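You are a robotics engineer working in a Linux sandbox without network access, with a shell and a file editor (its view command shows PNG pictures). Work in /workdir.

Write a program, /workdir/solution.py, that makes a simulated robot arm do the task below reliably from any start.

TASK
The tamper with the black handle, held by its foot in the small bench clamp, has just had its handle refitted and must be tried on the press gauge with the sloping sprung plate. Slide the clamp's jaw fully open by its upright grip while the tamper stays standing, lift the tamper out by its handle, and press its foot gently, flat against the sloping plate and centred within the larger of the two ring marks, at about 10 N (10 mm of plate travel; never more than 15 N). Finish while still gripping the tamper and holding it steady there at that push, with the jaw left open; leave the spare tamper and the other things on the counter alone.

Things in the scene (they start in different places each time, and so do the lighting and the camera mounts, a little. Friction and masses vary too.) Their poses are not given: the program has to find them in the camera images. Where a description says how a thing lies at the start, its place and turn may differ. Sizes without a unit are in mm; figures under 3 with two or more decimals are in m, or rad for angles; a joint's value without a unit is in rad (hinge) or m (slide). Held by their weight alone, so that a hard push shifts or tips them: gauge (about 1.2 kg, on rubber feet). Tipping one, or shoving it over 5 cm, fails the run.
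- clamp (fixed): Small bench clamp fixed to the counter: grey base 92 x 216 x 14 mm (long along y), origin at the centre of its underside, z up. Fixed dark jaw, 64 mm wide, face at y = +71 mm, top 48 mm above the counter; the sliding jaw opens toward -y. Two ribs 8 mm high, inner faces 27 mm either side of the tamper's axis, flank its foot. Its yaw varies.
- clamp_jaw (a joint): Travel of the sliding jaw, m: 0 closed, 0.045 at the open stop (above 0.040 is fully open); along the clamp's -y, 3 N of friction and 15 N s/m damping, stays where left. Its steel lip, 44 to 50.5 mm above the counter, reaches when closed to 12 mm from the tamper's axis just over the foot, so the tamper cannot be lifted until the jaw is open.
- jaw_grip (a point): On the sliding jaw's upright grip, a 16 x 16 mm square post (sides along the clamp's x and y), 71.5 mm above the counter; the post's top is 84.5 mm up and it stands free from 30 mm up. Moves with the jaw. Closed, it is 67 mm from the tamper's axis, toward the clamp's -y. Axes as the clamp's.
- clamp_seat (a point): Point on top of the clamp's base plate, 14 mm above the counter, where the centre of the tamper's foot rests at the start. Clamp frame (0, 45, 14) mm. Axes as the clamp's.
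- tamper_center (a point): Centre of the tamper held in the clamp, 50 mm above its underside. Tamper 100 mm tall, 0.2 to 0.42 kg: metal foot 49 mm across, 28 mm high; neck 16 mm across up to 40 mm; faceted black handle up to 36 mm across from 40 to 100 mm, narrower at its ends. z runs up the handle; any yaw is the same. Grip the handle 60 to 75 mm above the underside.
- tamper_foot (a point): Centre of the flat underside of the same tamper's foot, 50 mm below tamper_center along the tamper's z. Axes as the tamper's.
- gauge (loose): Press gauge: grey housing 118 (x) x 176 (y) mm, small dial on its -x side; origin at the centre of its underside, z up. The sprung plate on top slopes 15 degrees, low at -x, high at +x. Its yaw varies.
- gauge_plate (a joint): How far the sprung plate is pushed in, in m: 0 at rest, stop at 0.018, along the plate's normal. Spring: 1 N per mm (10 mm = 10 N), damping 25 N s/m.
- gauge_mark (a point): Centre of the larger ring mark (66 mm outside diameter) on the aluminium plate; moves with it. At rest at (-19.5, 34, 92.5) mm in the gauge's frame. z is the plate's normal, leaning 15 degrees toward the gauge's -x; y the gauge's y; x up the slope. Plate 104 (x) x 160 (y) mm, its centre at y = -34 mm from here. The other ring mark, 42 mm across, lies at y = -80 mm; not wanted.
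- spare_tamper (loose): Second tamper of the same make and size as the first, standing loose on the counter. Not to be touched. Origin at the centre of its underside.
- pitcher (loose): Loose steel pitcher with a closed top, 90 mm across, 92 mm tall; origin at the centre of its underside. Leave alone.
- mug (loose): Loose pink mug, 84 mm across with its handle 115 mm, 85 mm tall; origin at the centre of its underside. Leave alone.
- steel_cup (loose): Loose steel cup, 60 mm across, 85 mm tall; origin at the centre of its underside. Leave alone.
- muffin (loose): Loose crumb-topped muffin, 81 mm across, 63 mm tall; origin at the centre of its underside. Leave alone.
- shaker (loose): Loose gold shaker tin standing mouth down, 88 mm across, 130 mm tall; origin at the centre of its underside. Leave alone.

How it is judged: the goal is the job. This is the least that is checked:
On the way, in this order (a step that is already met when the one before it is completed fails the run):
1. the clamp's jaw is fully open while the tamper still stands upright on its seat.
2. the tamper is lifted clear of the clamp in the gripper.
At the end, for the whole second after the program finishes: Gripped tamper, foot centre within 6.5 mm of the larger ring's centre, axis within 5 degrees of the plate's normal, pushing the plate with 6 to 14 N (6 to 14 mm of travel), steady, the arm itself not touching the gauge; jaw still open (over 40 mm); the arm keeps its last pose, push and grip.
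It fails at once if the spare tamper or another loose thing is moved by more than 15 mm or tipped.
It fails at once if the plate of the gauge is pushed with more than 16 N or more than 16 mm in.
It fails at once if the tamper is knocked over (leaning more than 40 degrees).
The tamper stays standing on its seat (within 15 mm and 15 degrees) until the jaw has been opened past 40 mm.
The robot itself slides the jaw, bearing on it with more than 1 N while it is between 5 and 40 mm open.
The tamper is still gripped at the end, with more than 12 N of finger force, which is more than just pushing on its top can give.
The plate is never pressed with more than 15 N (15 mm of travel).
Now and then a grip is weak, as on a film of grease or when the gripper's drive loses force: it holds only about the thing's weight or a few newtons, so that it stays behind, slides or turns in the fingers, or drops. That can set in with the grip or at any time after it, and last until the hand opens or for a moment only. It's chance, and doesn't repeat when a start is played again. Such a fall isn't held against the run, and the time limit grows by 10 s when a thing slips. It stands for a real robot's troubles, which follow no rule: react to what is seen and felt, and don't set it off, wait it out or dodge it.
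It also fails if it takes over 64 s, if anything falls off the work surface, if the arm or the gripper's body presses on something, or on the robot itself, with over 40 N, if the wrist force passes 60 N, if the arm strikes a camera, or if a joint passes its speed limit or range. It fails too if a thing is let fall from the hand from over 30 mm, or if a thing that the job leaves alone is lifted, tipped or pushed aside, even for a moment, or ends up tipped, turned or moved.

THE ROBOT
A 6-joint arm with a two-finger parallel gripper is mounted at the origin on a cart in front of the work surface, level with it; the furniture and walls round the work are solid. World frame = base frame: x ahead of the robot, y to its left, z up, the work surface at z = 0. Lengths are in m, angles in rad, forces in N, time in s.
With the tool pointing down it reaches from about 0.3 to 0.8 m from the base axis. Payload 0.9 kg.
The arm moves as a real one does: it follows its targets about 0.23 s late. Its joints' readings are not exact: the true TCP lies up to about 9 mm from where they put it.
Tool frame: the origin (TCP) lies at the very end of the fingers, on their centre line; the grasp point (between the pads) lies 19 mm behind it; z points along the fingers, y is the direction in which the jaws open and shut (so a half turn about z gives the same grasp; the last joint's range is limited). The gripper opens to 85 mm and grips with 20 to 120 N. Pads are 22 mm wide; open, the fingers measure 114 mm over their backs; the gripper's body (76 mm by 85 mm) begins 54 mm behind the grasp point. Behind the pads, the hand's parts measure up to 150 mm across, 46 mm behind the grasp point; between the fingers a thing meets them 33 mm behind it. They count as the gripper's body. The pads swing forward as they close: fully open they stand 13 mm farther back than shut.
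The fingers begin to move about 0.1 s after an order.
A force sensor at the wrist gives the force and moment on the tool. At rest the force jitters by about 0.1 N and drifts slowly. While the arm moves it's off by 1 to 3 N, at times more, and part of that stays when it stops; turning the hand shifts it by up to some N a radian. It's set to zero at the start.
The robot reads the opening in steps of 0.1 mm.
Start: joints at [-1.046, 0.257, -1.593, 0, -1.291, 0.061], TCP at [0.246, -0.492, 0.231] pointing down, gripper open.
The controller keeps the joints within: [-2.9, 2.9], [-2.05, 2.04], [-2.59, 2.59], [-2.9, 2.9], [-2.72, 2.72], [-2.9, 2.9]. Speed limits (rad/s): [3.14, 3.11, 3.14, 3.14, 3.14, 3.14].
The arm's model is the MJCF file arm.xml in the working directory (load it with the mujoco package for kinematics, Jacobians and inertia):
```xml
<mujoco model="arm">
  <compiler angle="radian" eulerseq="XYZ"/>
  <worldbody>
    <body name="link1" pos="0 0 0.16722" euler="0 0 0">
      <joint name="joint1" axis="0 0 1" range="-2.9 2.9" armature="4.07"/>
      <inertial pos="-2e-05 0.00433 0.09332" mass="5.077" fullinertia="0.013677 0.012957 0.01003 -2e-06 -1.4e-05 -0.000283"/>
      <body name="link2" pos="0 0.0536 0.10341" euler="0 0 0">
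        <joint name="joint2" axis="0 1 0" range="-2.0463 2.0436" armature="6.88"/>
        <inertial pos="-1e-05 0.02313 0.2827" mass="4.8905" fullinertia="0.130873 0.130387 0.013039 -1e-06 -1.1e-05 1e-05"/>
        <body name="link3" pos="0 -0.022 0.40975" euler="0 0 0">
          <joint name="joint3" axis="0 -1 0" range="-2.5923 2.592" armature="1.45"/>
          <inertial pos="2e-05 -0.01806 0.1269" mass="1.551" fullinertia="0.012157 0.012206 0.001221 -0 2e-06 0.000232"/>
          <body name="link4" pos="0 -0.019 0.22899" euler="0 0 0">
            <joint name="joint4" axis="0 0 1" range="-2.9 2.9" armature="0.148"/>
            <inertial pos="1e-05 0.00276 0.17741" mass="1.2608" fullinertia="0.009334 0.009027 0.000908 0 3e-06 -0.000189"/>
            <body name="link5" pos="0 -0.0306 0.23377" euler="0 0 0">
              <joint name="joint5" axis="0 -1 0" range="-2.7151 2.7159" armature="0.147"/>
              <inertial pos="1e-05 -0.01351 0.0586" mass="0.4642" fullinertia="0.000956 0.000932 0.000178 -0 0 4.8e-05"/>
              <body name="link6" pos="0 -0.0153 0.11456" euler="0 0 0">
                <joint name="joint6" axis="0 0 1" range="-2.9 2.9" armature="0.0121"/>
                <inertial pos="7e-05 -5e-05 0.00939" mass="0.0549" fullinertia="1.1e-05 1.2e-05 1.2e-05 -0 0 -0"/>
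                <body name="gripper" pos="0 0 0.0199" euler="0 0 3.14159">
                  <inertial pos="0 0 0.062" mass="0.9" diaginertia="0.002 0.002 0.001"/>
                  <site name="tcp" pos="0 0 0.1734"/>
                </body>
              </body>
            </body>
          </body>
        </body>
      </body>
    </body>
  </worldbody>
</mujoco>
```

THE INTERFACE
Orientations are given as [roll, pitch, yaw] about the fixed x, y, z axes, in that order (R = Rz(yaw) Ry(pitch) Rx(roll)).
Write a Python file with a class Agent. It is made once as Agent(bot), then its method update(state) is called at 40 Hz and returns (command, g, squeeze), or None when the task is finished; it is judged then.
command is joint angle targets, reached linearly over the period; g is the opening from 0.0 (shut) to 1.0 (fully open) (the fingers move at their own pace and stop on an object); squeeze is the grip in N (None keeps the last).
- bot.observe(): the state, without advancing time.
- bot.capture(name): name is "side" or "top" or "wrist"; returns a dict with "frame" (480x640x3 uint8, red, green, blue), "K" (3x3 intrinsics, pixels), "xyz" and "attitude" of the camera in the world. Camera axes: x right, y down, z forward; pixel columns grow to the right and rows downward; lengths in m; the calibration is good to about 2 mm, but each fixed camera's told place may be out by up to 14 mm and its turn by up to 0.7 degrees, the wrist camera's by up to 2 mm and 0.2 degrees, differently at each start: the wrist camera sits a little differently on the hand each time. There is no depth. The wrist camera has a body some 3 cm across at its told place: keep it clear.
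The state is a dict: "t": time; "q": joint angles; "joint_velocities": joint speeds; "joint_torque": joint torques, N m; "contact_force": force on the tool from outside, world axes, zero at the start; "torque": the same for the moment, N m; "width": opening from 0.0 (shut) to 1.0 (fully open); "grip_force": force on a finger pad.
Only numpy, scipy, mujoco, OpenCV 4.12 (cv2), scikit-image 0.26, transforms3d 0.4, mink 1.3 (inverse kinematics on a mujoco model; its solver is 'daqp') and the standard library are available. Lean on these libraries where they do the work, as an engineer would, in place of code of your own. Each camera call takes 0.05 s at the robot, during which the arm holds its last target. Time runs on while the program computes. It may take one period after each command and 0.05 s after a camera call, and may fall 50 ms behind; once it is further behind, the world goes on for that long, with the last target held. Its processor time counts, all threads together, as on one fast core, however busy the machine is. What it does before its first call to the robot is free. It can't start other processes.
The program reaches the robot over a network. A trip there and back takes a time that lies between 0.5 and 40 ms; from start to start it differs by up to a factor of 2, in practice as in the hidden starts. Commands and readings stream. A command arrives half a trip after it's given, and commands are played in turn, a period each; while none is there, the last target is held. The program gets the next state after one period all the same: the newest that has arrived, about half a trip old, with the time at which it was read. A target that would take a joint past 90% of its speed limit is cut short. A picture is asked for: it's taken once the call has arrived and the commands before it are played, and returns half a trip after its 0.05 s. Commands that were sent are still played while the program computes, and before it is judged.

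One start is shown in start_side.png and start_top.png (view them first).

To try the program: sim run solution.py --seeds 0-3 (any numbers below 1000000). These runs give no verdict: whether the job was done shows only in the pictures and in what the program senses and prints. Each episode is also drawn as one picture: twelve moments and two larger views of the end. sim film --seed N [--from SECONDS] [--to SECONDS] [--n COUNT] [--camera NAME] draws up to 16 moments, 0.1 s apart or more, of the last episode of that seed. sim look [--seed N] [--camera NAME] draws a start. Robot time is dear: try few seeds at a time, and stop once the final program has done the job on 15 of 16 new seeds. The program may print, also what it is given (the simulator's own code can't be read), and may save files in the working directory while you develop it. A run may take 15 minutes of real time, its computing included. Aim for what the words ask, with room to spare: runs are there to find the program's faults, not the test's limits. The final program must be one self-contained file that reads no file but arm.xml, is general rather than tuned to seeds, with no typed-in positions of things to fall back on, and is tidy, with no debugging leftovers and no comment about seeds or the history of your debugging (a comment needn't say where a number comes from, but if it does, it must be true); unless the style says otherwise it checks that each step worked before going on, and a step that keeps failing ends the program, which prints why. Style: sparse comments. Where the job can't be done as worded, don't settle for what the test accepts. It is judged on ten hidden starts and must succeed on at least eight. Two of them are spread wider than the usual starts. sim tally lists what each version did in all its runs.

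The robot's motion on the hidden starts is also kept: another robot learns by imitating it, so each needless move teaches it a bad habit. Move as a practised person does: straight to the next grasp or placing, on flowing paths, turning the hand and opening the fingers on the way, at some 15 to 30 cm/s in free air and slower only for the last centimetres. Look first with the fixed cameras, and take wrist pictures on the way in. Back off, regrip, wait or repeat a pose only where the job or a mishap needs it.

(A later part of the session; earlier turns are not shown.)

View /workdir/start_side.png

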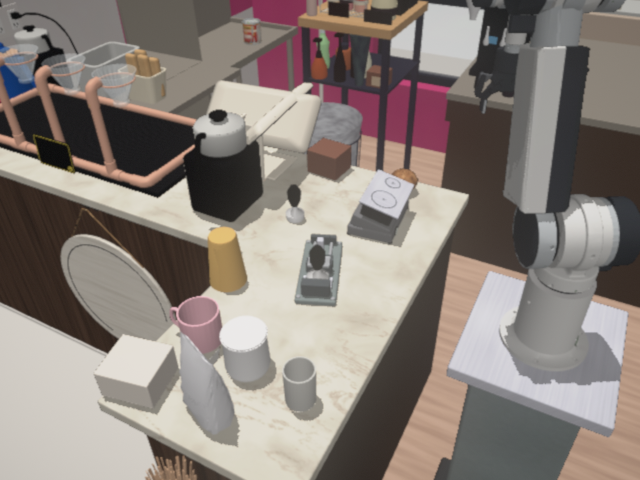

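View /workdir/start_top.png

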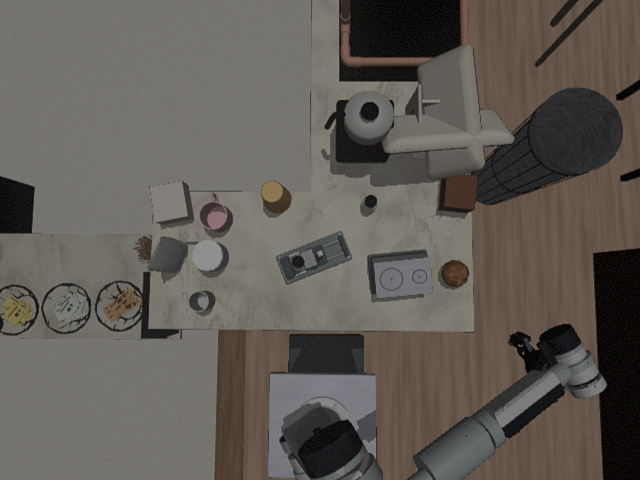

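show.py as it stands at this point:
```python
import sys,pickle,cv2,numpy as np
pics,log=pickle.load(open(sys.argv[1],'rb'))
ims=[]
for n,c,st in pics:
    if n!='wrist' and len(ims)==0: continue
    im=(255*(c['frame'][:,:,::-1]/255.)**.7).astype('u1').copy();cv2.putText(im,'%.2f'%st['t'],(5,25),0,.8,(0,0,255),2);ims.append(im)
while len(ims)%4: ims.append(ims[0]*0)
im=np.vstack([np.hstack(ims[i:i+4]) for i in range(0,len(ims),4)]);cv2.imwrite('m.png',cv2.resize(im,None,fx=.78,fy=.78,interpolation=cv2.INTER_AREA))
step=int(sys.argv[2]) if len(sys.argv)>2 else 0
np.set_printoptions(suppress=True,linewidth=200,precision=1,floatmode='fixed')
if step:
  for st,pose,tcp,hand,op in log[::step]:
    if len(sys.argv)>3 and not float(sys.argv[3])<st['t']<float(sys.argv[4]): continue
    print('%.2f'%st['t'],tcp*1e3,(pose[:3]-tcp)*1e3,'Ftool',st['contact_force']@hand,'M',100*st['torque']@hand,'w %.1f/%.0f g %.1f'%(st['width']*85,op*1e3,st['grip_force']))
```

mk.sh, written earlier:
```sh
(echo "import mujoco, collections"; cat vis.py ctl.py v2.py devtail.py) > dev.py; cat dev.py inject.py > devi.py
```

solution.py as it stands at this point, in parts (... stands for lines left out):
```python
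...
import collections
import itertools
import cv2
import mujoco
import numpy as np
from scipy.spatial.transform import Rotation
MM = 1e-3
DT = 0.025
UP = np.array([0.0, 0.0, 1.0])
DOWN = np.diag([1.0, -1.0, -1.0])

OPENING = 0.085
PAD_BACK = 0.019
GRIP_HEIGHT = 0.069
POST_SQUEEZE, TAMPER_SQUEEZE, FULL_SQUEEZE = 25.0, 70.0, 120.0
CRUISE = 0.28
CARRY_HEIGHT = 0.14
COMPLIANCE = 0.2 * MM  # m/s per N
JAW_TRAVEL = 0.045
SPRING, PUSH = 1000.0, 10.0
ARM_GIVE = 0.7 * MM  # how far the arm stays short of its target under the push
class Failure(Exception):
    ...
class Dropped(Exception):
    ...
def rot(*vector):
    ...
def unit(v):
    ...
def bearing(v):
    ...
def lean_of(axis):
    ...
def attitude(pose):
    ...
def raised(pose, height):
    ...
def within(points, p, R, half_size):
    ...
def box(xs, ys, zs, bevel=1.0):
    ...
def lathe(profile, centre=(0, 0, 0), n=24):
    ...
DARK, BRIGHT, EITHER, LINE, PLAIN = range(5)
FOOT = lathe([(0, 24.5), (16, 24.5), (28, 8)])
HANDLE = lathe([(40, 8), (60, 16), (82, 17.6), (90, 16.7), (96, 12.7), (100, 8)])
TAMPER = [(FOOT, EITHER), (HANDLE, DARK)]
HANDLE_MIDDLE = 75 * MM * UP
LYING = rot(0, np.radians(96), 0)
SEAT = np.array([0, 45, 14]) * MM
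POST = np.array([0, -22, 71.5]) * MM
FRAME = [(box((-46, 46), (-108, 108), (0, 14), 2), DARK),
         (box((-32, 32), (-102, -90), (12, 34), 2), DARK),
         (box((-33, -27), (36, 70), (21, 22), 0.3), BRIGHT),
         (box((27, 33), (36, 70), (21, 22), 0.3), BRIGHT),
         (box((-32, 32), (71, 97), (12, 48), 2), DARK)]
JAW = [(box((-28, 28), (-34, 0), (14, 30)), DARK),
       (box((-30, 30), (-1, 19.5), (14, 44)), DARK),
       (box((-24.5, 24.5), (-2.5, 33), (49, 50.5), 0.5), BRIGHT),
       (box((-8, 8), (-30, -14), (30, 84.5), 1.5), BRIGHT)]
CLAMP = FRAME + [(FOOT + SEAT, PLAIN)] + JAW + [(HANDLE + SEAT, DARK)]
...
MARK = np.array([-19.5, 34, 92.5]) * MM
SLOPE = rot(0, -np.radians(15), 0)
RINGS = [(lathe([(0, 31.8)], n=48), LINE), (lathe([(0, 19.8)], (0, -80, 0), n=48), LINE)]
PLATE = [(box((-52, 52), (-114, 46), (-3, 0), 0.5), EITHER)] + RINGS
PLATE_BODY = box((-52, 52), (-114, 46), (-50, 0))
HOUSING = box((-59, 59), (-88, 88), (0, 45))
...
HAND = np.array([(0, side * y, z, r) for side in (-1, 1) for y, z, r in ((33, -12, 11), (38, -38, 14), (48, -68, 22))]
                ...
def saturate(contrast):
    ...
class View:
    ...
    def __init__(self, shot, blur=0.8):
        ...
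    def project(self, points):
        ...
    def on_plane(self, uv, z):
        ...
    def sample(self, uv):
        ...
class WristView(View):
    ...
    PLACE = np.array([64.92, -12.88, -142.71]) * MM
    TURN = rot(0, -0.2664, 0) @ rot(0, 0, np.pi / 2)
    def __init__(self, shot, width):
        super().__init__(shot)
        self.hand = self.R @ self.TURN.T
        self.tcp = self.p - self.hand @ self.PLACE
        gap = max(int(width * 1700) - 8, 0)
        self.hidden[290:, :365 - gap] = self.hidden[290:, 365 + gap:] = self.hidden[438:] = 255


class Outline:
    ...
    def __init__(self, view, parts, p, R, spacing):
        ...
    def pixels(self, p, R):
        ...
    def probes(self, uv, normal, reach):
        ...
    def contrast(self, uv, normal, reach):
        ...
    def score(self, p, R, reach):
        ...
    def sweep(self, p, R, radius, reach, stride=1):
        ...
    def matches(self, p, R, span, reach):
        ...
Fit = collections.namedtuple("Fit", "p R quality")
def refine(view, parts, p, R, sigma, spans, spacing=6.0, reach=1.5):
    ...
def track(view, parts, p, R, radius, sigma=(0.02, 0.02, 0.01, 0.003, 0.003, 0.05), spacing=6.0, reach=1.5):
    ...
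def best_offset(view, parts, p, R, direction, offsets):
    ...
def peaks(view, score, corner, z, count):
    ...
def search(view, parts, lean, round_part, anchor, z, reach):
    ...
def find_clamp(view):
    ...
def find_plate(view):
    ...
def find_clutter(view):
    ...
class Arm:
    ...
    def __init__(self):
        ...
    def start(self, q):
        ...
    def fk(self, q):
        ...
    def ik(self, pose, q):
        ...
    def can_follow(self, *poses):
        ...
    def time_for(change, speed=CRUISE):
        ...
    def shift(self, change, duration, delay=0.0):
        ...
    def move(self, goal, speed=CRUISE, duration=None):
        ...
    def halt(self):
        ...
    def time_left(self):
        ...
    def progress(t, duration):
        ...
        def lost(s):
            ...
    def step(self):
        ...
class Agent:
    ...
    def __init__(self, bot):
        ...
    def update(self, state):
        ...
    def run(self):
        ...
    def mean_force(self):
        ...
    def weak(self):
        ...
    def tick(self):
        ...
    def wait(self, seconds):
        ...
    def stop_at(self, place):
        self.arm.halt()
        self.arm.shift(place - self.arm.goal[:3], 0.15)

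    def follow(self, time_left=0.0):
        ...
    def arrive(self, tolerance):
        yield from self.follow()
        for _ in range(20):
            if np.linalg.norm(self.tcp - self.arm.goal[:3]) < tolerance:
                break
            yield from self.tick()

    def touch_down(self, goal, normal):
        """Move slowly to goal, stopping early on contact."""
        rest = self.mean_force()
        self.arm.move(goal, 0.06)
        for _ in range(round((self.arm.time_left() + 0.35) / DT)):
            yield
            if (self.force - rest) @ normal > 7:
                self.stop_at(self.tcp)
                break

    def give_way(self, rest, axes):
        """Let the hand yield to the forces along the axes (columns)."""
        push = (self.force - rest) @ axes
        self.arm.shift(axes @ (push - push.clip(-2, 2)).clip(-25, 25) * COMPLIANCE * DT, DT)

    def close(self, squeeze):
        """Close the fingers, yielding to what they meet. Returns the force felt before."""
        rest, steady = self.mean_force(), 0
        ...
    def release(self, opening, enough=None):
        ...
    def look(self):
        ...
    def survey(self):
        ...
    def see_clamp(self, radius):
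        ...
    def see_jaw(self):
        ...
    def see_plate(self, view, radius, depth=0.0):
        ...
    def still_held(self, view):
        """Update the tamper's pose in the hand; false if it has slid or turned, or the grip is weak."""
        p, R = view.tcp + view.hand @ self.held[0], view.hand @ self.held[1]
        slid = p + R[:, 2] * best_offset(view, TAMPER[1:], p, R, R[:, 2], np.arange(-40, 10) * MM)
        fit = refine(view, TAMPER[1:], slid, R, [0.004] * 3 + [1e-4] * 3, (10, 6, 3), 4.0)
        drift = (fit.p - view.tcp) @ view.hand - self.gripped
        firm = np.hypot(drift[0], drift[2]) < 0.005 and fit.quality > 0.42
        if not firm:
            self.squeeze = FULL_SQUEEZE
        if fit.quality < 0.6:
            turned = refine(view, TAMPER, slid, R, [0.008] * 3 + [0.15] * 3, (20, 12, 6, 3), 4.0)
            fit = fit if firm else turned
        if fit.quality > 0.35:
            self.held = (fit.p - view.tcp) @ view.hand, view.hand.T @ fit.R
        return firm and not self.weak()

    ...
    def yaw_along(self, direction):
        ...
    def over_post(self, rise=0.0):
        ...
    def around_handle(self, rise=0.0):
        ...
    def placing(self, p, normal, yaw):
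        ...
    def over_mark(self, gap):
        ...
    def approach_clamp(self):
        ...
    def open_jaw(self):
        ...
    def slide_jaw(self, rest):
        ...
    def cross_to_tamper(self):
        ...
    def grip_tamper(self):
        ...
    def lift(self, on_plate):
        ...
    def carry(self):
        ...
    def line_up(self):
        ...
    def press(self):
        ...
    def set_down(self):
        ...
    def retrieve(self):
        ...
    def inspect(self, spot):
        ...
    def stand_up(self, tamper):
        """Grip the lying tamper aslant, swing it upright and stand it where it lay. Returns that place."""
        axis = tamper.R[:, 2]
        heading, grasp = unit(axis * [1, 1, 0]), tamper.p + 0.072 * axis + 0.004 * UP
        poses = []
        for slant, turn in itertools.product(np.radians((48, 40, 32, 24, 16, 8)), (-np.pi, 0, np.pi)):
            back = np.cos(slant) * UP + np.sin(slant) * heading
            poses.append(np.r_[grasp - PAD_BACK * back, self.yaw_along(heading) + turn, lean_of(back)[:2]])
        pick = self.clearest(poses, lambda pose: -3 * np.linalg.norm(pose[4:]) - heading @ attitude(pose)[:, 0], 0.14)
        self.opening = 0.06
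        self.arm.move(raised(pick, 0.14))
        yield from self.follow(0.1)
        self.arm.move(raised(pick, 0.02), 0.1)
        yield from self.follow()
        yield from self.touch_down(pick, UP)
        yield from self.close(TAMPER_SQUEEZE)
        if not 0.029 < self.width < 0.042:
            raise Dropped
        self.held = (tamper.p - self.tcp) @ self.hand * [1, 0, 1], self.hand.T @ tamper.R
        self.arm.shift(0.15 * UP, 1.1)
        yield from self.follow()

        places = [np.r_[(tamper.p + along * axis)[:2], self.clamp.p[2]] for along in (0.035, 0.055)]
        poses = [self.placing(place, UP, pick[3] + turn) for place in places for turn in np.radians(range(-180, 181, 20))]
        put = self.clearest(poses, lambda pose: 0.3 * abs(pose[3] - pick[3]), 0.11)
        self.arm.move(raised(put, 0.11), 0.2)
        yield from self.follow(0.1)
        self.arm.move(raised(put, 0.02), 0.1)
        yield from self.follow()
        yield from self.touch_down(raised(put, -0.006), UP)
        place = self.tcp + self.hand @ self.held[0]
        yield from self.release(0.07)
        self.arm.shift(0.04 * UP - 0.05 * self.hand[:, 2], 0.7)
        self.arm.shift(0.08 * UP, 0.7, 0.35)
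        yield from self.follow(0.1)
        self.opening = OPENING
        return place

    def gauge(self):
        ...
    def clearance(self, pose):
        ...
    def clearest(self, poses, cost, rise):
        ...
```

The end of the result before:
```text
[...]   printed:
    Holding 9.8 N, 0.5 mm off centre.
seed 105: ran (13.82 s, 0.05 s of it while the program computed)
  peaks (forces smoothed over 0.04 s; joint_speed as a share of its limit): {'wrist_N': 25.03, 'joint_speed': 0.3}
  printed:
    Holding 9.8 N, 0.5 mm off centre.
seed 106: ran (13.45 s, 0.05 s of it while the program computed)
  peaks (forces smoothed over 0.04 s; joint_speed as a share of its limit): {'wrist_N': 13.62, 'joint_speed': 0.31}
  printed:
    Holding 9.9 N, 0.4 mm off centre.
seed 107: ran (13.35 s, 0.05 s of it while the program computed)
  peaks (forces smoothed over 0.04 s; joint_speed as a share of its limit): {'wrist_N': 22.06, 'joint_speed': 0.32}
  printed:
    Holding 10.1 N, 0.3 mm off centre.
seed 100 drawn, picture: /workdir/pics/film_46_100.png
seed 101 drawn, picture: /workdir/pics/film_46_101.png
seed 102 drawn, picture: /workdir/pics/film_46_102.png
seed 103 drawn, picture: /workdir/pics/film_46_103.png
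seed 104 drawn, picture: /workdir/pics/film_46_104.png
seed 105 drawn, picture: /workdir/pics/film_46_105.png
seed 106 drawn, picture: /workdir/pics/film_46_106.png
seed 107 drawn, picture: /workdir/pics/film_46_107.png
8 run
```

```bash
cd /workdir; sim run solution.py --seeds 108-111,20,23,25,30; python - <<'E'
import cv2,glob,numpy as np
ims=[]
for s in list(range(100,112))+[20,23,25,30]:
    f=sorted(glob.glob('pics/film_*_%d.png'%s))[-1];im=cv2.imread(f)
    a=np.hstack([im[675:1000,170:500],cv2.resize(im[800:1000,770:1050],(455,325))]);cv2.putText(a,str(s),(5,25),0,.8,(0,0,255),2);ims.append(cv2.resize(a,None,fx=.63,fy=.63,interpolation=cv2.INTER_AREA))
cv2.imwrite('m.png',np.vstack([np.hstack(ims[i:i+4]) for i in range(0,16,4)]))
E
```

View /workdir/m.png

```text
seed 108: ran (13.66 s)
  peaks (forces smoothed over 0.04 s; joint_speed as a share of its limit): {'wrist_N': 19.54, 'joint_speed': 0.33}
  printed:
    Holding 9.8 N, 0.4 mm off centre.
seed 109: ran (14.93 s)
  peaks (forces smoothed over 0.04 s; joint_speed as a share of its limit): {'wrist_N': 52.71, 'joint_speed': 0.34}
  printed:
    The tamper is slipping; setting it down to grip it again.
    Holding 10.0 N, 1.5 mm off centre.
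seed 110: ran (13.81 s)
  peaks (forces smoothed over 0.04 s; joint_speed as a share of its limit): {'wrist_N': 19.05, 'joint_speed': 0.32}
  printed:
    Holding 9.7 N, 0.3 mm off centre.
seed 111: ran (13.17 s, 0.07 s of it while the program computed)
  peaks (forces smoothed over 0.04 s; joint_speed as a share of its limit): {'wrist_N': 14.43, 'joint_speed': 0.32}
  printed:
    Holding 10.0 N, 0.4 mm off centre.
seed 20: ran (14.4 s)
  peaks (forces smoothed over 0.04 s; joint_speed as a share of its limit): {'wrist_N': 19.31, 'joint_speed': 0.36}
  printed:
    Holding 9.7 N, 0.3 mm off centre.
seed 23: ran (14.7 s)
  peaks (forces smoothed over 0.04 s; joint_speed as a share of its limit): {'wrist_N': 18.75, 'joint_speed': 0.33}
  printed:
    Holding 9.7 N, 0.6 mm off centre.
seed 25: ran (13.81 s, 0.06 s of it while the program computed)
  peaks (forces smoothed over 0.04 s; joint_speed as a share of its limit): {'wrist_N': 24.31, 'joint_speed': 0.25}
  printed:
    Holding 9.5 N, 0.3 mm off centre.
seed 30: ran (13.82 s)
  peaks (forces smoothed over 0.04 s; joint_speed as a share of its limit): {'wrist_N': 27.28, 'joint_speed': 0.26}
  printed:
    Holding 9.6 N, 0.6 mm off centre.
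seed 20 drawn, picture: /workdir/pics/film_54_20.png
seed 23 drawn, picture: /workdir/pics/film_54_23.png
seed 25 drawn, picture: /workdir/pics/film_54_25.png
seed 30 drawn, picture: /workdir/pics/film_54_30.png
seed 108 drawn, picture: /workdir/pics/film_54_108.png
seed 109 drawn, picture: /workdir/pics/film_54_109.png
seed 110 drawn, picture: /workdir/pics/film_54_110.png
seed 111 drawn, picture: /workdir/pics/film_54_111.png
8 run
```

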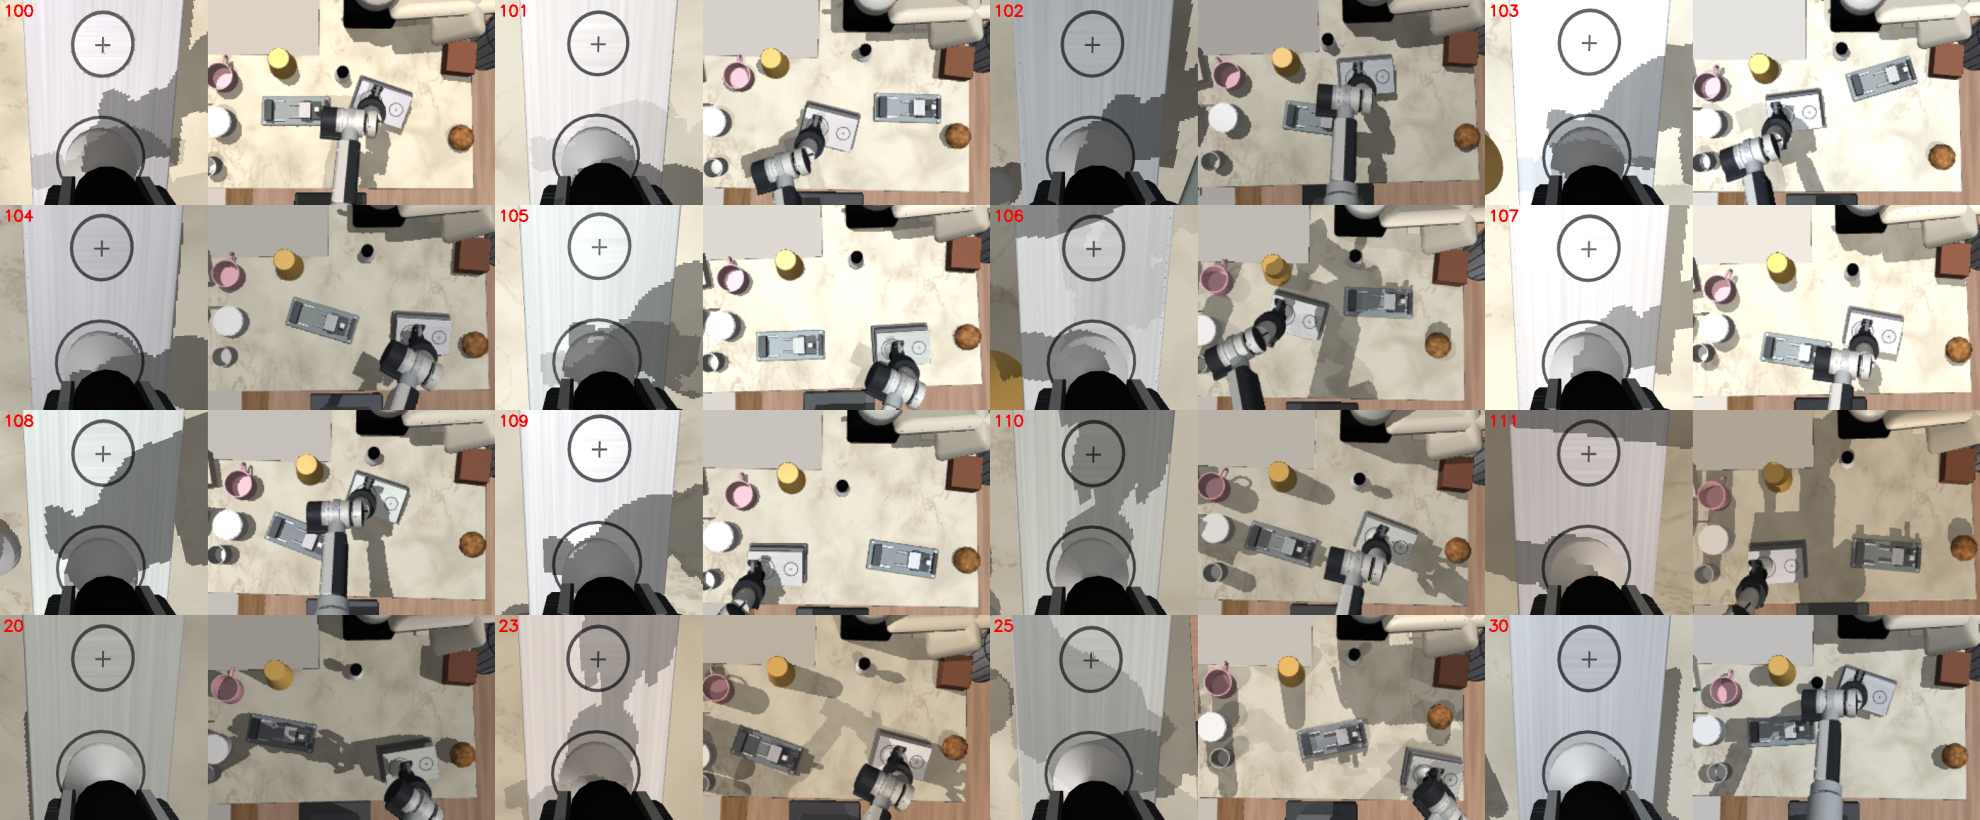

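```bash
cd /workdir; sim film --seed 109 --from 6.4 --to 10.15 --n 16 --camera wrist; sim tally | tail -4
```

```text
picture: /workdir/pics/part_1_109.png
version 7, devi.py: 4 runs, on seeds 3,5-7; peak wrist force 63 N, highest fall 117 mm, largest shift of a thing to be left alone 2 mm
version 8, devi.py: 6 runs, on seeds 1-2,4-7; peak wrist force 24 N, highest fall 69 mm, largest shift of a thing to be left alone 0 mm
version 9, devi.py: 4 runs, on seeds 1-2,5-6; peak wrist force 23 N, highest fall 79 mm, largest shift of a thing to be left alone 0 mm
version 10, solution.py as it stands: 16 runs, on seeds 20,23,25,30,100-111; peak wrist force 53 N, highest fall 0 mm, largest shift of a thing to be left alone 0 mm
```

View /workdir/pics/part_1_109.png

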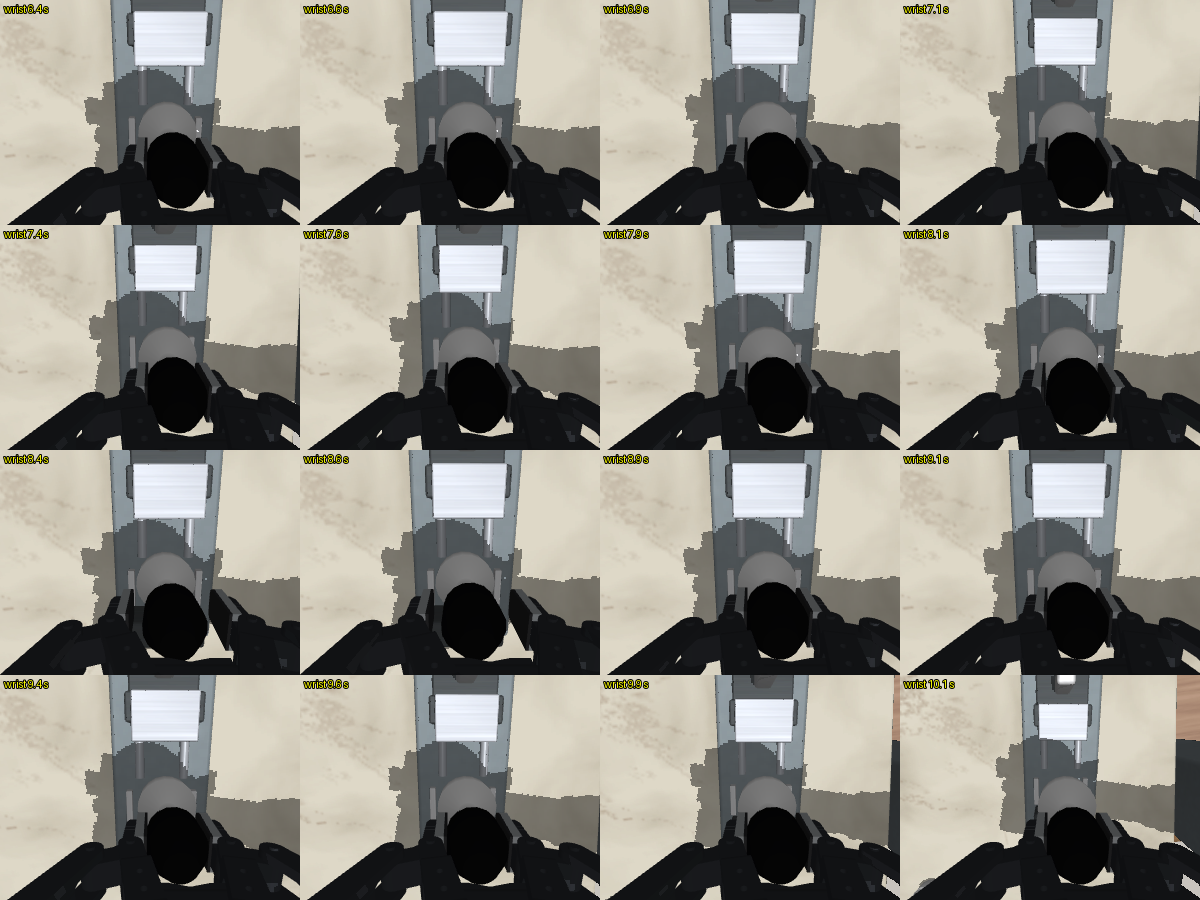

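```bash
cd /workdir; sh mk.sh; sim run dev.py --seeds 109; python show.py $(ls data/run_* | tail -1) 2 6.2 9.5
```

```text
seed 109: ran (15.13 s)
  peaks (forces smoothed over 0.04 s; joint_speed as a share of its limit): {'wrist_N': 18.34, 'joint_speed': 0.34}
  printed:
    /workdir/data/run_1799219527938739241.pkl
    4.72 jaw 45.0 [ 428.  -211.7    2.7] 0.68
    6.92 held False [ 1.8  1.5 43.1] [ 0.1 -0.2]
    The tamper is slipping; setting it down to grip it again.
    9.45 held True [ 0.5  1.7 46.6] [0. 0.]
    11.62 held True [ 0.4  1.8 46.9] [0. 0.]
    11.62 plate [-0.7  2.7  3.3] 1.0
    12.10 held True [ 0.7  1.7 46.1] [0. 0.]
    12.10 plate [-0.9  0.5 -0.3] 1.0
    13.43 held True [ 1.8  1.3 42.8] [0. 0.]
    13.43 plate [-0.   0.2 -9.5] 1.0
    Holding 10.2 N, 0.9 mm off centre.
seed 109 drawn, picture: /workdir/pics/film_55_109.png
1 run
6.24 [ 434.0 -167.7   67.9] [-0.3  0.8 -1.3] Ftool [-0.9 -0.0  0.3] M [-1.1 -1.8 -1.9] w 45.5/0 g 0.0
6.29 [ 434.3 -167.6   67.9] [-0.6  0.8 -1.4] Ftool [-0.6 -2.2 -2.4] M [32.6  0.7 -1.9] w 38.0/0 g 0.6
6.34 [ 434.6 -167.7   68.0] [-0.8  0.9 -1.3] Ftool [ -2.5   1.9 -21.2] M [-26.2 -31.0   0.3] w 33.4/0 g 67.2
6.39 [ 434.5 -167.7   68.0] [-0.8  0.9 -1.2] Ftool [ -1.1   1.5 -17.5] M [-23.2 -12.3   1.6] w 33.4/0 g 67.6
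6.44 [ 434.5 -167.7   68.0] [-0.8  0.8 -1.0] Ftool [ -1.1   1.3 -17.1] M [-24.8  -9.0   2.0] w 33.4/0 g 67.6
6.49 [ 434.6 -167.7   68.0] [-0.9  0.8 -0.0] Ftool [ -0.7   1.5 -17.1] M [-25.6  -8.1   1.5] w 33.4/0 g 67.6
6.54 [ 434.4 -167.6   67.8] [-0.8  0.5  2.5] Ftool [-0.2  0.0 -0.6] M [-3.1  3.7 -3.5] w 33.2/0 g 70.0
6.59 [ 434.4 -167.6   67.8] [-0.8  0.1  6.4] Ftool [-0.4  0.0 -1.1] M [-0.6  3.1 -3.8] w 33.2/0 g 70.0
6.64 [ 434.4 -167.6   67.8] [-0.9 -0.4 11.4] Ftool [-0.4  0.1 -1.0] M [-0.5  2.3 -3.3] w 33.2/0 g 70.0
6.69 [ 434.2 -167.5   67.8] [-0.7 -1.0 16.8] Ftool [-0.5 -1.5  0.1] M [29.1  2.3 -1.8] w 33.2/0 g 69.9
6.74 [ 432.8 -167.1   67.9] [ 0.6 -1.9 21.7] Ftool [-0.1 -2.0  4.1] M [50.0  1.2 -3.7] w 33.2/0 g 69.7
6.79 [ 431.8 -166.8   69.1] [ 1.5 -2.5 24.3] Ftool [-0.6 -4.0  5.6] M [90.6  1.7 -2.4] w 33.2/0 g 71.0
6.84 [ 431.5 -166.7   72.1] [ 1.8 -2.8 23.7] Ftool [-1.2 -2.9  5.1] M [82.1 -0.1 -2.0] w 33.2/0 g 71.3
6.89 [ 431.4 -166.7   76.3] [ 1.9 -3.0 20.5] Ftool [-1.1 -1.9  4.5] M [42.6 -0.9 -3.1] w 33.2/0 g 71.0
7.03 [ 432.2 -167.4   87.2] [ 1.1 -2.3  9.6] Ftool [-2.1  0.7  3.4] M [ 2.6 -1.0 -3.2] w 33.2/0 g 69.7
7.08 [ 432.7 -168.0   90.1] [ 0.6 -1.7  6.4] Ftool [-1.0 -0.5  3.5] M [ 4.0 -0.9 -4.1] w 32.5/0 g 119.1
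7.12 [ 432.9 -168.4   92.1] [ 0.4 -1.2  3.7] Ftool [-0.9  0.3  3.4] M [ 2.8 -0.3 -3.1] w 32.5/0 g 119.1
7.17 [ 433.0 -168.8   93.4] [ 0.4 -0.8  1.2] Ftool [-1.0  0.4  3.8] M [ 0.1  1.3 -4.0] w 32.5/0 g 119.1
7.22 [ 433.0 -169.0   94.2] [ 0.4 -0.5 -1.4] Ftool [-0.4  0.5  4.0] M [ 1.2 -0.7 -2.9] w 32.5/0 g 119.1
7.28 [ 433.0 -169.1   94.5] [ 0.5 -0.3 -4.0] Ftool [-0.6  0.0  3.5] M [ 2.0  0.0 -2.9] w 32.5/0 g 119.1
7.33 [ 433.0 -169.3   94.5] [ 0.7 -0.0 -6.8] Ftool [-0.4  0.1  4.0] M [ 1.2 -0.4 -1.7] w 32.5/0 g 119.1
7.38 [ 433.0 -169.3   94.5] [ 0.8  0.1 -9.7] Ftool [-0.6 -0.2  3.7] M [ 1.9  0.3 -2.3] w 32.5/0 g 119.1
7.42 [ 433.1 -169.3   94.5] [  0.8   0.3 -12.7] Ftool [-0.8  0.8  3.6] M [-6.4 -1.8 -1.5] w 32.5/0 g 119.1
7.47 [ 434.2 -169.7   94.2] [ -0.2   0.8 -15.4] Ftool [-0.8  0.6  3.3] M [ 0.7 -0.7 -2.9] w 32.5/0 g 119.1
7.53 [ 435.5 -170.1   93.1] [ -1.3   1.3 -17.3] Ftool [-1.3 -0.0  4.0] M [ 1.1 -1.3 -3.3] w 32.5/0 g 119.1
7.58 [ 436.3 -170.3   91.1] [ -2.0   1.7 -18.3] Ftool [-1.2 -0.9  3.9] M [ 5.9 -0.3 -2.8] w 32.5/0 g 119.1
7.62 [ 436.2 -170.3   88.1] [ -1.7   1.7 -18.2] Ftool [-0.7  0.3  3.8] M [ 2.8  0.1 -1.4] w 32.5/0 g 119.1
7.67 [ 435.6 -170.1   84.6] [ -1.0   1.7 -17.7] Ftool [-0.8  0.4  3.9] M [ 1.0 -0.6 -2.2] w 32.5/0 g 119.1
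7.72 [ 435.0 -169.9   81.2] [ -0.3   1.6 -16.7] Ftool [-1.5  0.7  4.6] M [ 0.7 -0.3 -1.3] w 32.5/0 g 119.1
7.78 [ 434.7 -169.8   77.8] [  0.1   1.6 -15.4] Ftool [-0.4 -0.6  4.2] M [ 0.2 -1.0 -2.2] w 32.5/0 g 119.1
7.83 [ 434.5 -169.7   74.7] [  0.3   1.6 -13.7] Ftool [-0.7 -0.0  4.0] M [-0.3 -1.7 -3.4] w 32.5/0 g 119.1
7.88 [ 434.4 -169.7   71.8] [  0.5   1.6 -11.6] Ftool [-1.3  0.1  3.9] M [ 1.2 -0.2 -2.0] w 32.5/0 g 119.1
7.92 [ 434.3 -169.6   69.1] [ 0.6  1.5 -9.3] Ftool [-1.4 -0.1  4.2] M [ 0.5 -0.2 -3.1] w 32.5/0 g 119.1
7.97 [ 434.4 -169.5   67.6] [ 0.4  1.1 -6.2] Ftool [  0.7   4.3 -17.2] M [-68.5  15.1  -1.9] w 32.5/52 g 124.8
8.03 [ 435.1 -169.5   66.7] [-0.7  0.2 -0.1] Ftool [ -0.7   4.4 -18.0] M [-74.4   0.9  -3.6] w 32.5/52 g 127.6
8.07 [ 435.8 -169.6   66.0] [-1.4  0.0  2.2] Ftool [  0.1   4.4 -17.8] M [-73.8   0.3  -0.7] w 32.5/52 g 129.4
8.12 [ 435.9 -169.6   65.0] [-1.6  0.0  3.2] Ftool [-0.4  0.4  1.0] M [ 0.2 -1.7 -0.8] w 38.3/52 g 0.0
8.18 [ 435.5 -169.5   64.6] [-1.2 -0.1  3.6] Ftool [-0.3  0.2  0.1] M [-0.8 -1.3 -1.3] w 45.6/52 g 0.0
8.30 [ 434.9 -169.3   64.6] [-0.6 -0.2  3.5] Ftool [-0.4 -0.3 -0.0] M [ 0.4 -1.2 -2.9] w 51.9/52 g 0.0
8.35 [ 434.3 -169.1   64.6] [-0.1 -0.3  3.3] Ftool [-0.8 -0.7  0.3] M [ 0.5 -0.3 -3.3] w 51.9/52 g 0.0
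8.40 [ 434.0 -169.0   64.9] [ 0.1 -0.1  2.5] Ftool [-0.6 -0.4 -0.0] M [ 0.6 -0.7 -2.7] w 51.9/52 g 0.0
8.45 [ 433.9 -169.0   65.4] [0.1 0.2 1.6] Ftool [-0.9 -0.6 -0.4] M [ 1.2 -0.8 -3.0] w 51.9/52 g 0.0
8.50 [ 433.9 -169.0   65.9] [0.0 0.4 0.8] Ftool [-0.7 -0.4  0.2] M [ 0.5 -1.8 -3.2] w 51.9/52 g 0.0
8.55 [ 433.8 -168.9   66.2] [0.0 0.5 0.3] Ftool [-0.7 -0.3 -0.2] M [ 0.0 -0.6 -2.2] w 51.9/52 g 0.0
8.60 [ 433.7 -168.9   66.4] [0.1 0.5 0.2] Ftool [-0.5 -0.3 -0.1] M [ 0.6 -1.2 -1.9] w 51.9/0 g 0.0
8.65 [ 433.7 -168.9   66.4] [0.2 0.4 0.1] Ftool [-0.5 -0.1  0.2] M [ 0.1 -1.5 -1.8] w 51.9/0 g 0.0
8.70 [ 433.6 -168.9   66.4] [0.3 0.4 0.1] Ftool [-0.3  0.0  0.1] M [-0.4 -1.7 -1.8] w 51.9/0 g 0.0
8.75 [ 433.5 -168.9   66.4] [0.3 0.4 0.1] Ftool [-0.5 -0.1  0.2] M [-0.7 -1.3 -1.9] w 49.6/0 g 0.0
8.80 [ 433.5 -168.8   66.4] [0.4 0.4 0.1] Ftool [-0.4  0.0  0.4] M [-1.1 -1.4 -1.6] w 42.6/0 g 0.0
8.85 [ 433.6 -168.8   66.5] [0.3 0.4 0.1] Ftool [-0.5 -2.3 -1.4] M [33.8  3.2 -1.8] w 35.1/0 g 0.9
8.90 [ 433.4 -168.7   66.6] [ 0.4  0.3 -0.1] Ftool [ 0.3 -0.9 -5.5] M [ 7.7 11.6 -1.3] w 33.4/0 g 68.8
8.95 [ 433.4 -168.7   66.7] [ 0.4  0.2 -0.0] Ftool [ 0.7 -0.7 -3.8] M [-1.0 16.3 -3.0] w 33.4/0 g 69.0
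9.00 [ 433.4 -168.7   66.7] [0.4 0.2 0.4] Ftool [ 0.4 -0.4 -3.8] M [-3.5 19.2 -2.4] w 33.4/0 g 69.0
9.05 [ 433.4 -168.7   66.7] [0.4 0.0 2.0] Ftool [ 0.7 -0.4 -3.7] M [-7.6 22.4 -3.3] w 33.4/0 g 69.0
9.10 [ 433.4 -168.6   66.7] [ 0.3 -0.3  5.1] Ftool [ 1.1 -0.3 -4.1] M [-9.3 24.3 -3.3] w 33.4/0 g 69.0
9.15 [ 433.4 -168.6   66.7] [ 0.3 -0.8  9.6] Ftool [ 0.7 -0.8 -2.8] M [-0.6 20.7 -3.8] w 33.4/0 g 69.0
9.20 [ 433.0 -168.5   66.8] [ 0.6 -1.4 14.8] Ftool [-0.7 -0.5  4.1] M [ 1.5 -1.9 -1.9] w 33.4/0 g 69.7
9.25 [ 432.4 -168.3   67.5] [ 1.1 -2.1 19.4] Ftool [-0.8 -2.1  4.4] M [46.8 -1.0 -3.3] w 33.4/0 g 69.9
9.30 [ 432.3 -168.2   69.3] [ 1.2 -2.6 22.1] Ftool [-0.6 -2.0  4.5] M [46.1 -1.0 -3.6] w 33.4/0 g 69.9
9.35 [ 432.2 -168.2   72.3] [ 1.3 -2.9 22.2] Ftool [-0.8 -0.5  4.5] M [19.5 -2.4 -3.2] w 33.4/0 g 69.9
9.40 [ 432.2 -168.2   76.2] [ 1.2 -3.0 19.9] Ftool [-0.9 -0.8  4.2] M [-0.9 -0.7 -4.2] w 33.4/0 g 69.9
9.45 [ 432.6 -168.4   80.3] [ 0.8 -2.9 16.3] Ftool [-0.4 -0.2  4.2] M [-1.3 -2.0 -2.4] w 33.4/0 g 69.9
```

```bash
cd /workdir; cat > t4.py <<'E'
from solution import *
import pickle,sys
np.set_printoptions(suppress=True,precision=1)
pics,log=pickle.load(open('data/run_1799219527938739241.pkl','rb'))
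ims=[]
for n,c,st in pics:
    if n!='wrist' or abs(st['width']*85-33.3)>1: continue
    v=WristView(c,.0333);p,R=v.tcp+v.hand@[0,0,.052],v.hand@DOWN
    off=best_offset(v,TAMPER[1:],p,R,R[:,2],np.arange(-40,10)*MM)
    f=refine(v,TAMPER[1:],p+off*R[:,2],R,[.004]*3+[1e-4]*3,(10,6,3),4.);print(off,(f.p-v.tcp)@v.hand*1e3,f.quality)
    im=cv2.resize((255*(c['frame'][:,:,::-1]/255.)**.6).astype(np.uint8),None,fx=2,fy=2)
    for pp,col in ((f.p,(0,0,255)),(p,(0,255,0))):
        for a in Outline(v,TAMPER[1:],pp,R,4.).pixels(pp,R)[0]: cv2.circle(im,tuple(np.round(a*2+.5).astype(int)),1,col)
    ims.append(im[400:950,550:920])
cv2.imwrite('m.png',np.hstack(ims))
E
python t4.py
```

View /workdir/m.png

```text
0.003 [-1.   2.3 51.4] 0.6666072607040405
0.005 [ 1.2  1.5 44.8] 0.8566041588783264
0.005 [ 0.7  1.7 45.9] 0.8611377477645874
0.005 [ 1.6  1.4 43.5] 0.917671799659729
0.005 [ 1.7  1.4 42.9] 0.9506816864013672
```

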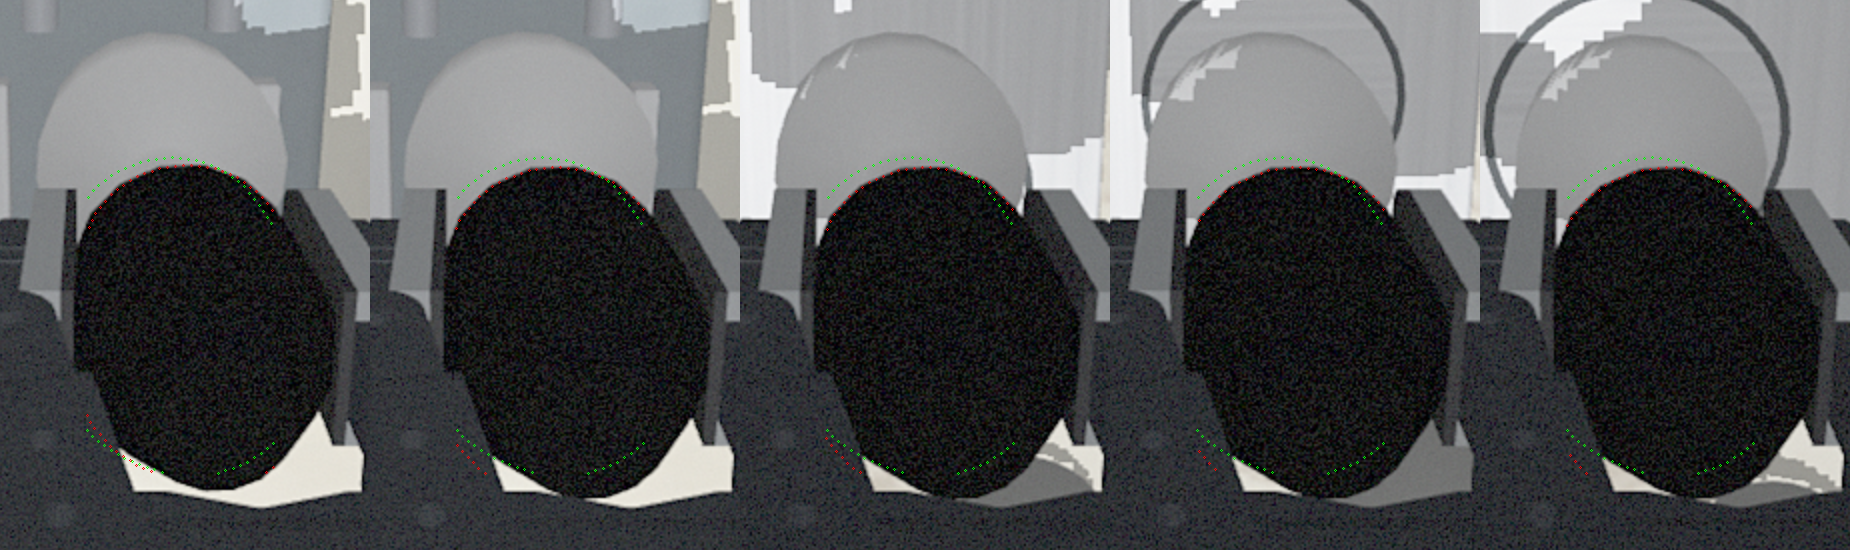

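```bash
cd /workdir; cp solution.py sol_v10.py; python - <<'E'
s=open('solution.py').read()
def rep(a,b):
    global s
    assert s.count(a)==1,a
    s=s.replace(a,b)
rep("""self.hidden[290:, :365 - gap] = self.hidden[290:, 365 + gap:] = self.hidden[438:] = 255
""","""self.hidden[290:, :365 - gap] = self.hidden[290:, 365 + gap:] = self.hidden[395:] = 255
        self.hidden[395:455, 332:420] = 0  # the window between the knuckles
""")
a=s.index("        slid = p + R[:, 2] * best_offset");b=s.index("        return firm and not self.weak()")
s=s[:a]+'''        upright = [0.001] * 3 + [1e-4] * 3
        fit = refine(view, TAMPER[1:], p, R, upright, (16, 10, 6, 3), 4.0)
        if fit.quality < 0.6:
            slid = p + R[:, 2] * best_offset(view, TAMPER[1:], p, R, R[:, 2], np.arange(-40, 4) * MM)
            fit = max(fit, refine(view, TAMPER[1:], slid, R, upright, (16, 10, 6, 3), 4.0), key=lambda f: f.quality)
        drift = (fit.p - view.tcp) @ view.hand - self.gripped
        firm = np.hypot(drift[0], drift[2]) < 0.0055 and fit.quality > 0.42
        if not firm and fit.quality < 0.6:
            fit = refine(view, TAMPER, fit.p, R, [0.008] * 3 + [0.15] * 3, (20, 12, 6, 3), 4.0)
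        if fit.quality > 0.35:
            self.held = (fit.p - view.tcp) @ view.hand, view.hand.T @ fit.R
'''+s[b:]
rep("POST_SQUEEZE, TAMPER_SQUEEZE, FULL_SQUEEZE = 25.0, 70.0, 120.0","POST_SQUEEZE, TAMPER_SQUEEZE = 25.0, 70.0")
a=s.index("    def touch_down");b=s.index("    def give_way")
s=s[:a]+'''    def touch_down(self, goal, normal):
        """Move to goal, creeping for the last centimetre and stopping early on contact."""
        rest = self.mean_force()
        creep = np.clip((self.arm.goal - goal)[:3] @ normal, 0, 0.01) * normal
        self.arm.move(goal + np.r_[creep, 0, 0, 0], 0.05)
        self.arm.shift(-creep, 1.0, self.arm.time_left() - 0.1)
        for _ in range(round((self.arm.time_left() + 0.3) / DT)):
            yield
            if (self.force - rest) @ normal > 6:
                self.stop_at(self.tcp)
                break

'''+s[b:]
rep("self.arm.shift(place - self.arm.goal[:3], 0.15)","self.arm.shift(place - self.arm.goal[:3], 3 * DT)")
rep("""        poses = [self.placing(place, UP, pick[3] + turn) for place in places for turn in np.radians(range(-180, 181, 20))]""",
"""        yaws = pick[3] + np.radians(range(-180, 181, 20))
        poses = [self.placing(place, UP, yaw) for place in places for yaw in yaws]""")
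open('solution.py','w').write(s)
E
cat > t5.py <<'E'
import sys,importlib,glob,pickle,numpy as np,cv2
S=importlib.import_module(sys.argv[1]);from solution import *
np.set_printoptions(suppress=True,precision=1)
rng=np.random.default_rng(0);bad=0;n=0;errs=[]
for f in sorted(glob.glob('data/run_*'))[1:]:
    pics,log=pickle.load(open(f,'rb'))
    P=[(c,st) for k,c,st in pics if k=='wrist' and 32<st['width']*85<37 and st['t']>6.5 and (st['grip_force']>20 or st['width']*85<36.5)]
    P=P[:4]
    row=[]
    for trial,(du,dv) in enumerate([(0,0),(4,4),(-4,4),(4,-4),(-6,-4)]):
        a=S.Agent(None);a.grips.append(70);a.held=(np.array([-.0003,0,.0505]),DOWN);a.gripped=a.held[0];res=[]
        for i,(c,st) in enumerate(P):
            c={**c,'frame':np.roll(c['frame'],(dv,du),(0,1))}
            ok=a.still_held(S.WristView(c,st['width']*.085))
            if i==0: a.gripped=a.held[0]
            res.append('%.1f%s'%(a.held[0][2]*1e3,'' if ok else '!'))
        row.append(' '.join(res))
    print(f[-10:-4],' | '.join(row))
E
python t5.py solution
```

```text
943437 49.5 49.2 49.1 49.2 | 49.6 49.4 49.3 49.6 | 49.6 49.4 49.4 49.6 | 49.5 48.9 48.7 48.9 | 49.8 49.1 49.1 49.1
584570 49.9 49.7 49.5 49.6 | 50.1 50.2 50.0 50.4 | 49.9 49.8 49.7 49.9 | 49.9 49.5 49.2 49.4 | 49.7 49.1 49.0 49.2
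160685 50.0 49.8 49.8 49.4 | 50.1 50.1 50.2 49.9 | 50.1 50.1 50.1 49.7 | 50.1 49.7 49.6 49.2 | 50.0 49.6 49.5 49.1
086883 51.3 51.9 51.8 51.6 | 51.5 52.0 51.8 51.5 | 51.6 52.3 52.0 52.0 | 51.2 51.2 51.3 51.2 | 51.5 51.7 51.6 51.6
185346 52.2 52.3 52.5 52.3 | 52.0 52.3 52.5 52.4 | 52.2 52.6 52.8 52.6 | 51.9 51.9 52.1 51.9 | 52.3 52.3 52.4 52.3
006632 49.6 49.0 48.9 48.9 | 49.7 49.4 49.3 49.3 | 49.7 49.3 49.3 49.4 | 49.4 48.8 48.7 48.7 | 49.7 48.8 48.7 48.6
722465 49.7 49.6 49.6 49.6 | 49.7 49.7 49.9 49.8 | 49.8 49.9 49.9 49.9 | 49.7 49.3 49.2 49.2 | 49.7 49.3 49.2 49.3
945854 49.9 49.5 49.6 49.2 | 50.0 49.9 49.9 49.5 | 50.1 49.6 49.9 49.5 | 49.9 49.5 49.3 48.9 | 49.9 49.4 49.3 49.0
516456 49.6 49.1 48.9 48.8 | 49.5 49.4 49.1 49.1 | 49.6 49.3 49.1 49.0 | 49.5 49.1 48.6 48.4 | 49.7 48.9 48.4 48.3
329414 50.4 51.7 52.2 51.9 | 50.2 52.0 52.4 52.0 | 50.0 51.7 52.3 52.1 | 50.0 51.4 51.7 51.4 | 50.2 51.3 51.8 51.4
550247 50.7 50.7 50.7 50.7 | 50.9 51.2 51.2 51.2 | 50.8 51.0 51.2 51.2 | 50.6 50.5 50.6 50.5 | 50.7 50.4 50.4 50.4
564116 50.0 50.0 49.8 49.8 | 50.2 50.3 50.0 50.0 | 50.1 50.2 50.2 50.0 | 49.8 49.6 49.5 49.2 | 50.1 49.7 49.5 49.3
777149 49.4 | 49.4 | 49.5 | 49.3 | 49.5
463106 50.5! 49.6 49.0 48.9 | 50.5! 49.6 49.3 49.2 | 50.5! 50.7 49.9 49.5 | 50.5! 49.3 48.7 48.6 | 50.5! 49.8 49.0 48.6
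866611 52.0 | 51.9 | 52.1 | 51.8 | 52.1
578990 65.6! 65.6! 63.7! 65.5 | 64.9! 65.8! 65.1 66.9 | 64.9! 64.5! 64.7 65.1 | 66.2! 65.4! 68.4 67.1 | 66.8! 65.0! 68.8! 69.2
153370 49.8 49.7 49.7 | 50.0 50.0 50.1 | 50.0 49.9 49.9 | 49.9 49.6 49.3 | 49.7 49.4 49.3
159184 49.9 | 49.9 | 50.0 | 49.7 | 49.8
850714 51.1 | 51.0 | 50.9 | 50.5 | 51.1
642338 49.4 49.0 48.9 53.0 | 49.6 49.3 49.2 53.4 | 49.4 49.2 49.2 53.3 | 49.4 48.8 48.6 52.9 | 49.2 48.7 48.6 52.7
434125 49.6 50.8 51.0 51.1 | 49.5 51.0 51.3 51.4 | 49.7 51.0 51.3 51.3 | 49.4 50.4 50.7 50.7 | 49.7 50.5 50.8 50.9
519029 50.5! 49.5 49.2 48.8 | 50.5! 49.4 49.2 49.1 | 50.5! 49.6 49.4 49.0 | 50.5! 49.4 48.7 48.7 | 50.5! 50.2 49.3 48.5
610706 50.5! 51.6 51.9 51.4 | 50.5! 51.6 51.9 51.8 | 50.5! 51.4 51.9 52.1 | 50.5! 51.5 51.3 51.2 | 50.5! 51.7 52.1 51.7
648858 49.6 51.1 51.4 51.4 | 50.0 51.4 51.7 51.7 | 49.5 51.2 51.5 51.5 | 49.6 50.9 51.2 51.1 | 49.3 50.7 50.9 50.9
269590 51.2 52.5 52.7 52.8 | 51.1 52.6 52.7 53.0 | 50.9 52.3 53.1 53.2 | 50.2 51.9 52.2 52.2 | 51.1 52.5 52.7 52.7
732956 49.4 52.9 53.6 53.7 | 49.6 53.3 54.2 54.2 | 49.4 53.1 53.8 53.6 | 49.4 52.7 53.4 53.3 | 49.2 52.6 53.3 52.9
275316 49.6 | 49.7 | 49.9 | 49.4 | 49.8
182314 51.1 50.9 51.1 50.3 | 51.0 51.0 51.1 50.6 | 50.9 51.4 51.3 50.6 | 50.5 50.4 50.4 50.2 | 51.1 51.0 50.7 50.0
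260380 49.7 49.5 49.6 49.8 | 49.7 49.6 49.7 50.1 | 49.6 49.4 49.5 49.8 | 49.7 49.3 49.0 49.3 | 49.6 49.1 48.6 49.1
350262 49.6 49.9 49.9 49.8 | 50.0 50.2 50.2 50.1 | 49.5 50.0 50.1 50.1 | 49.6 49.6 49.7 49.5 | 49.3 49.5 49.6 49.5
994599 64.2! 70.2! 64.4! 61.4! | 63.1! 63.1! 52.6! 65.2! | 64.0! 66.4! 62.8! 54.5! | 64.3! 64.3! 50.4! 47.0! | 65.7! 65.7! 52.6! 50.1!
739241 50.3 48.9 48.4 48.1 | 50.4 49.1 48.6 48.3 | 50.4 49.1 48.7 48.4 | 50.2 48.5 48.1 47.8 | 50.3 48.7 48.1 47.7
```

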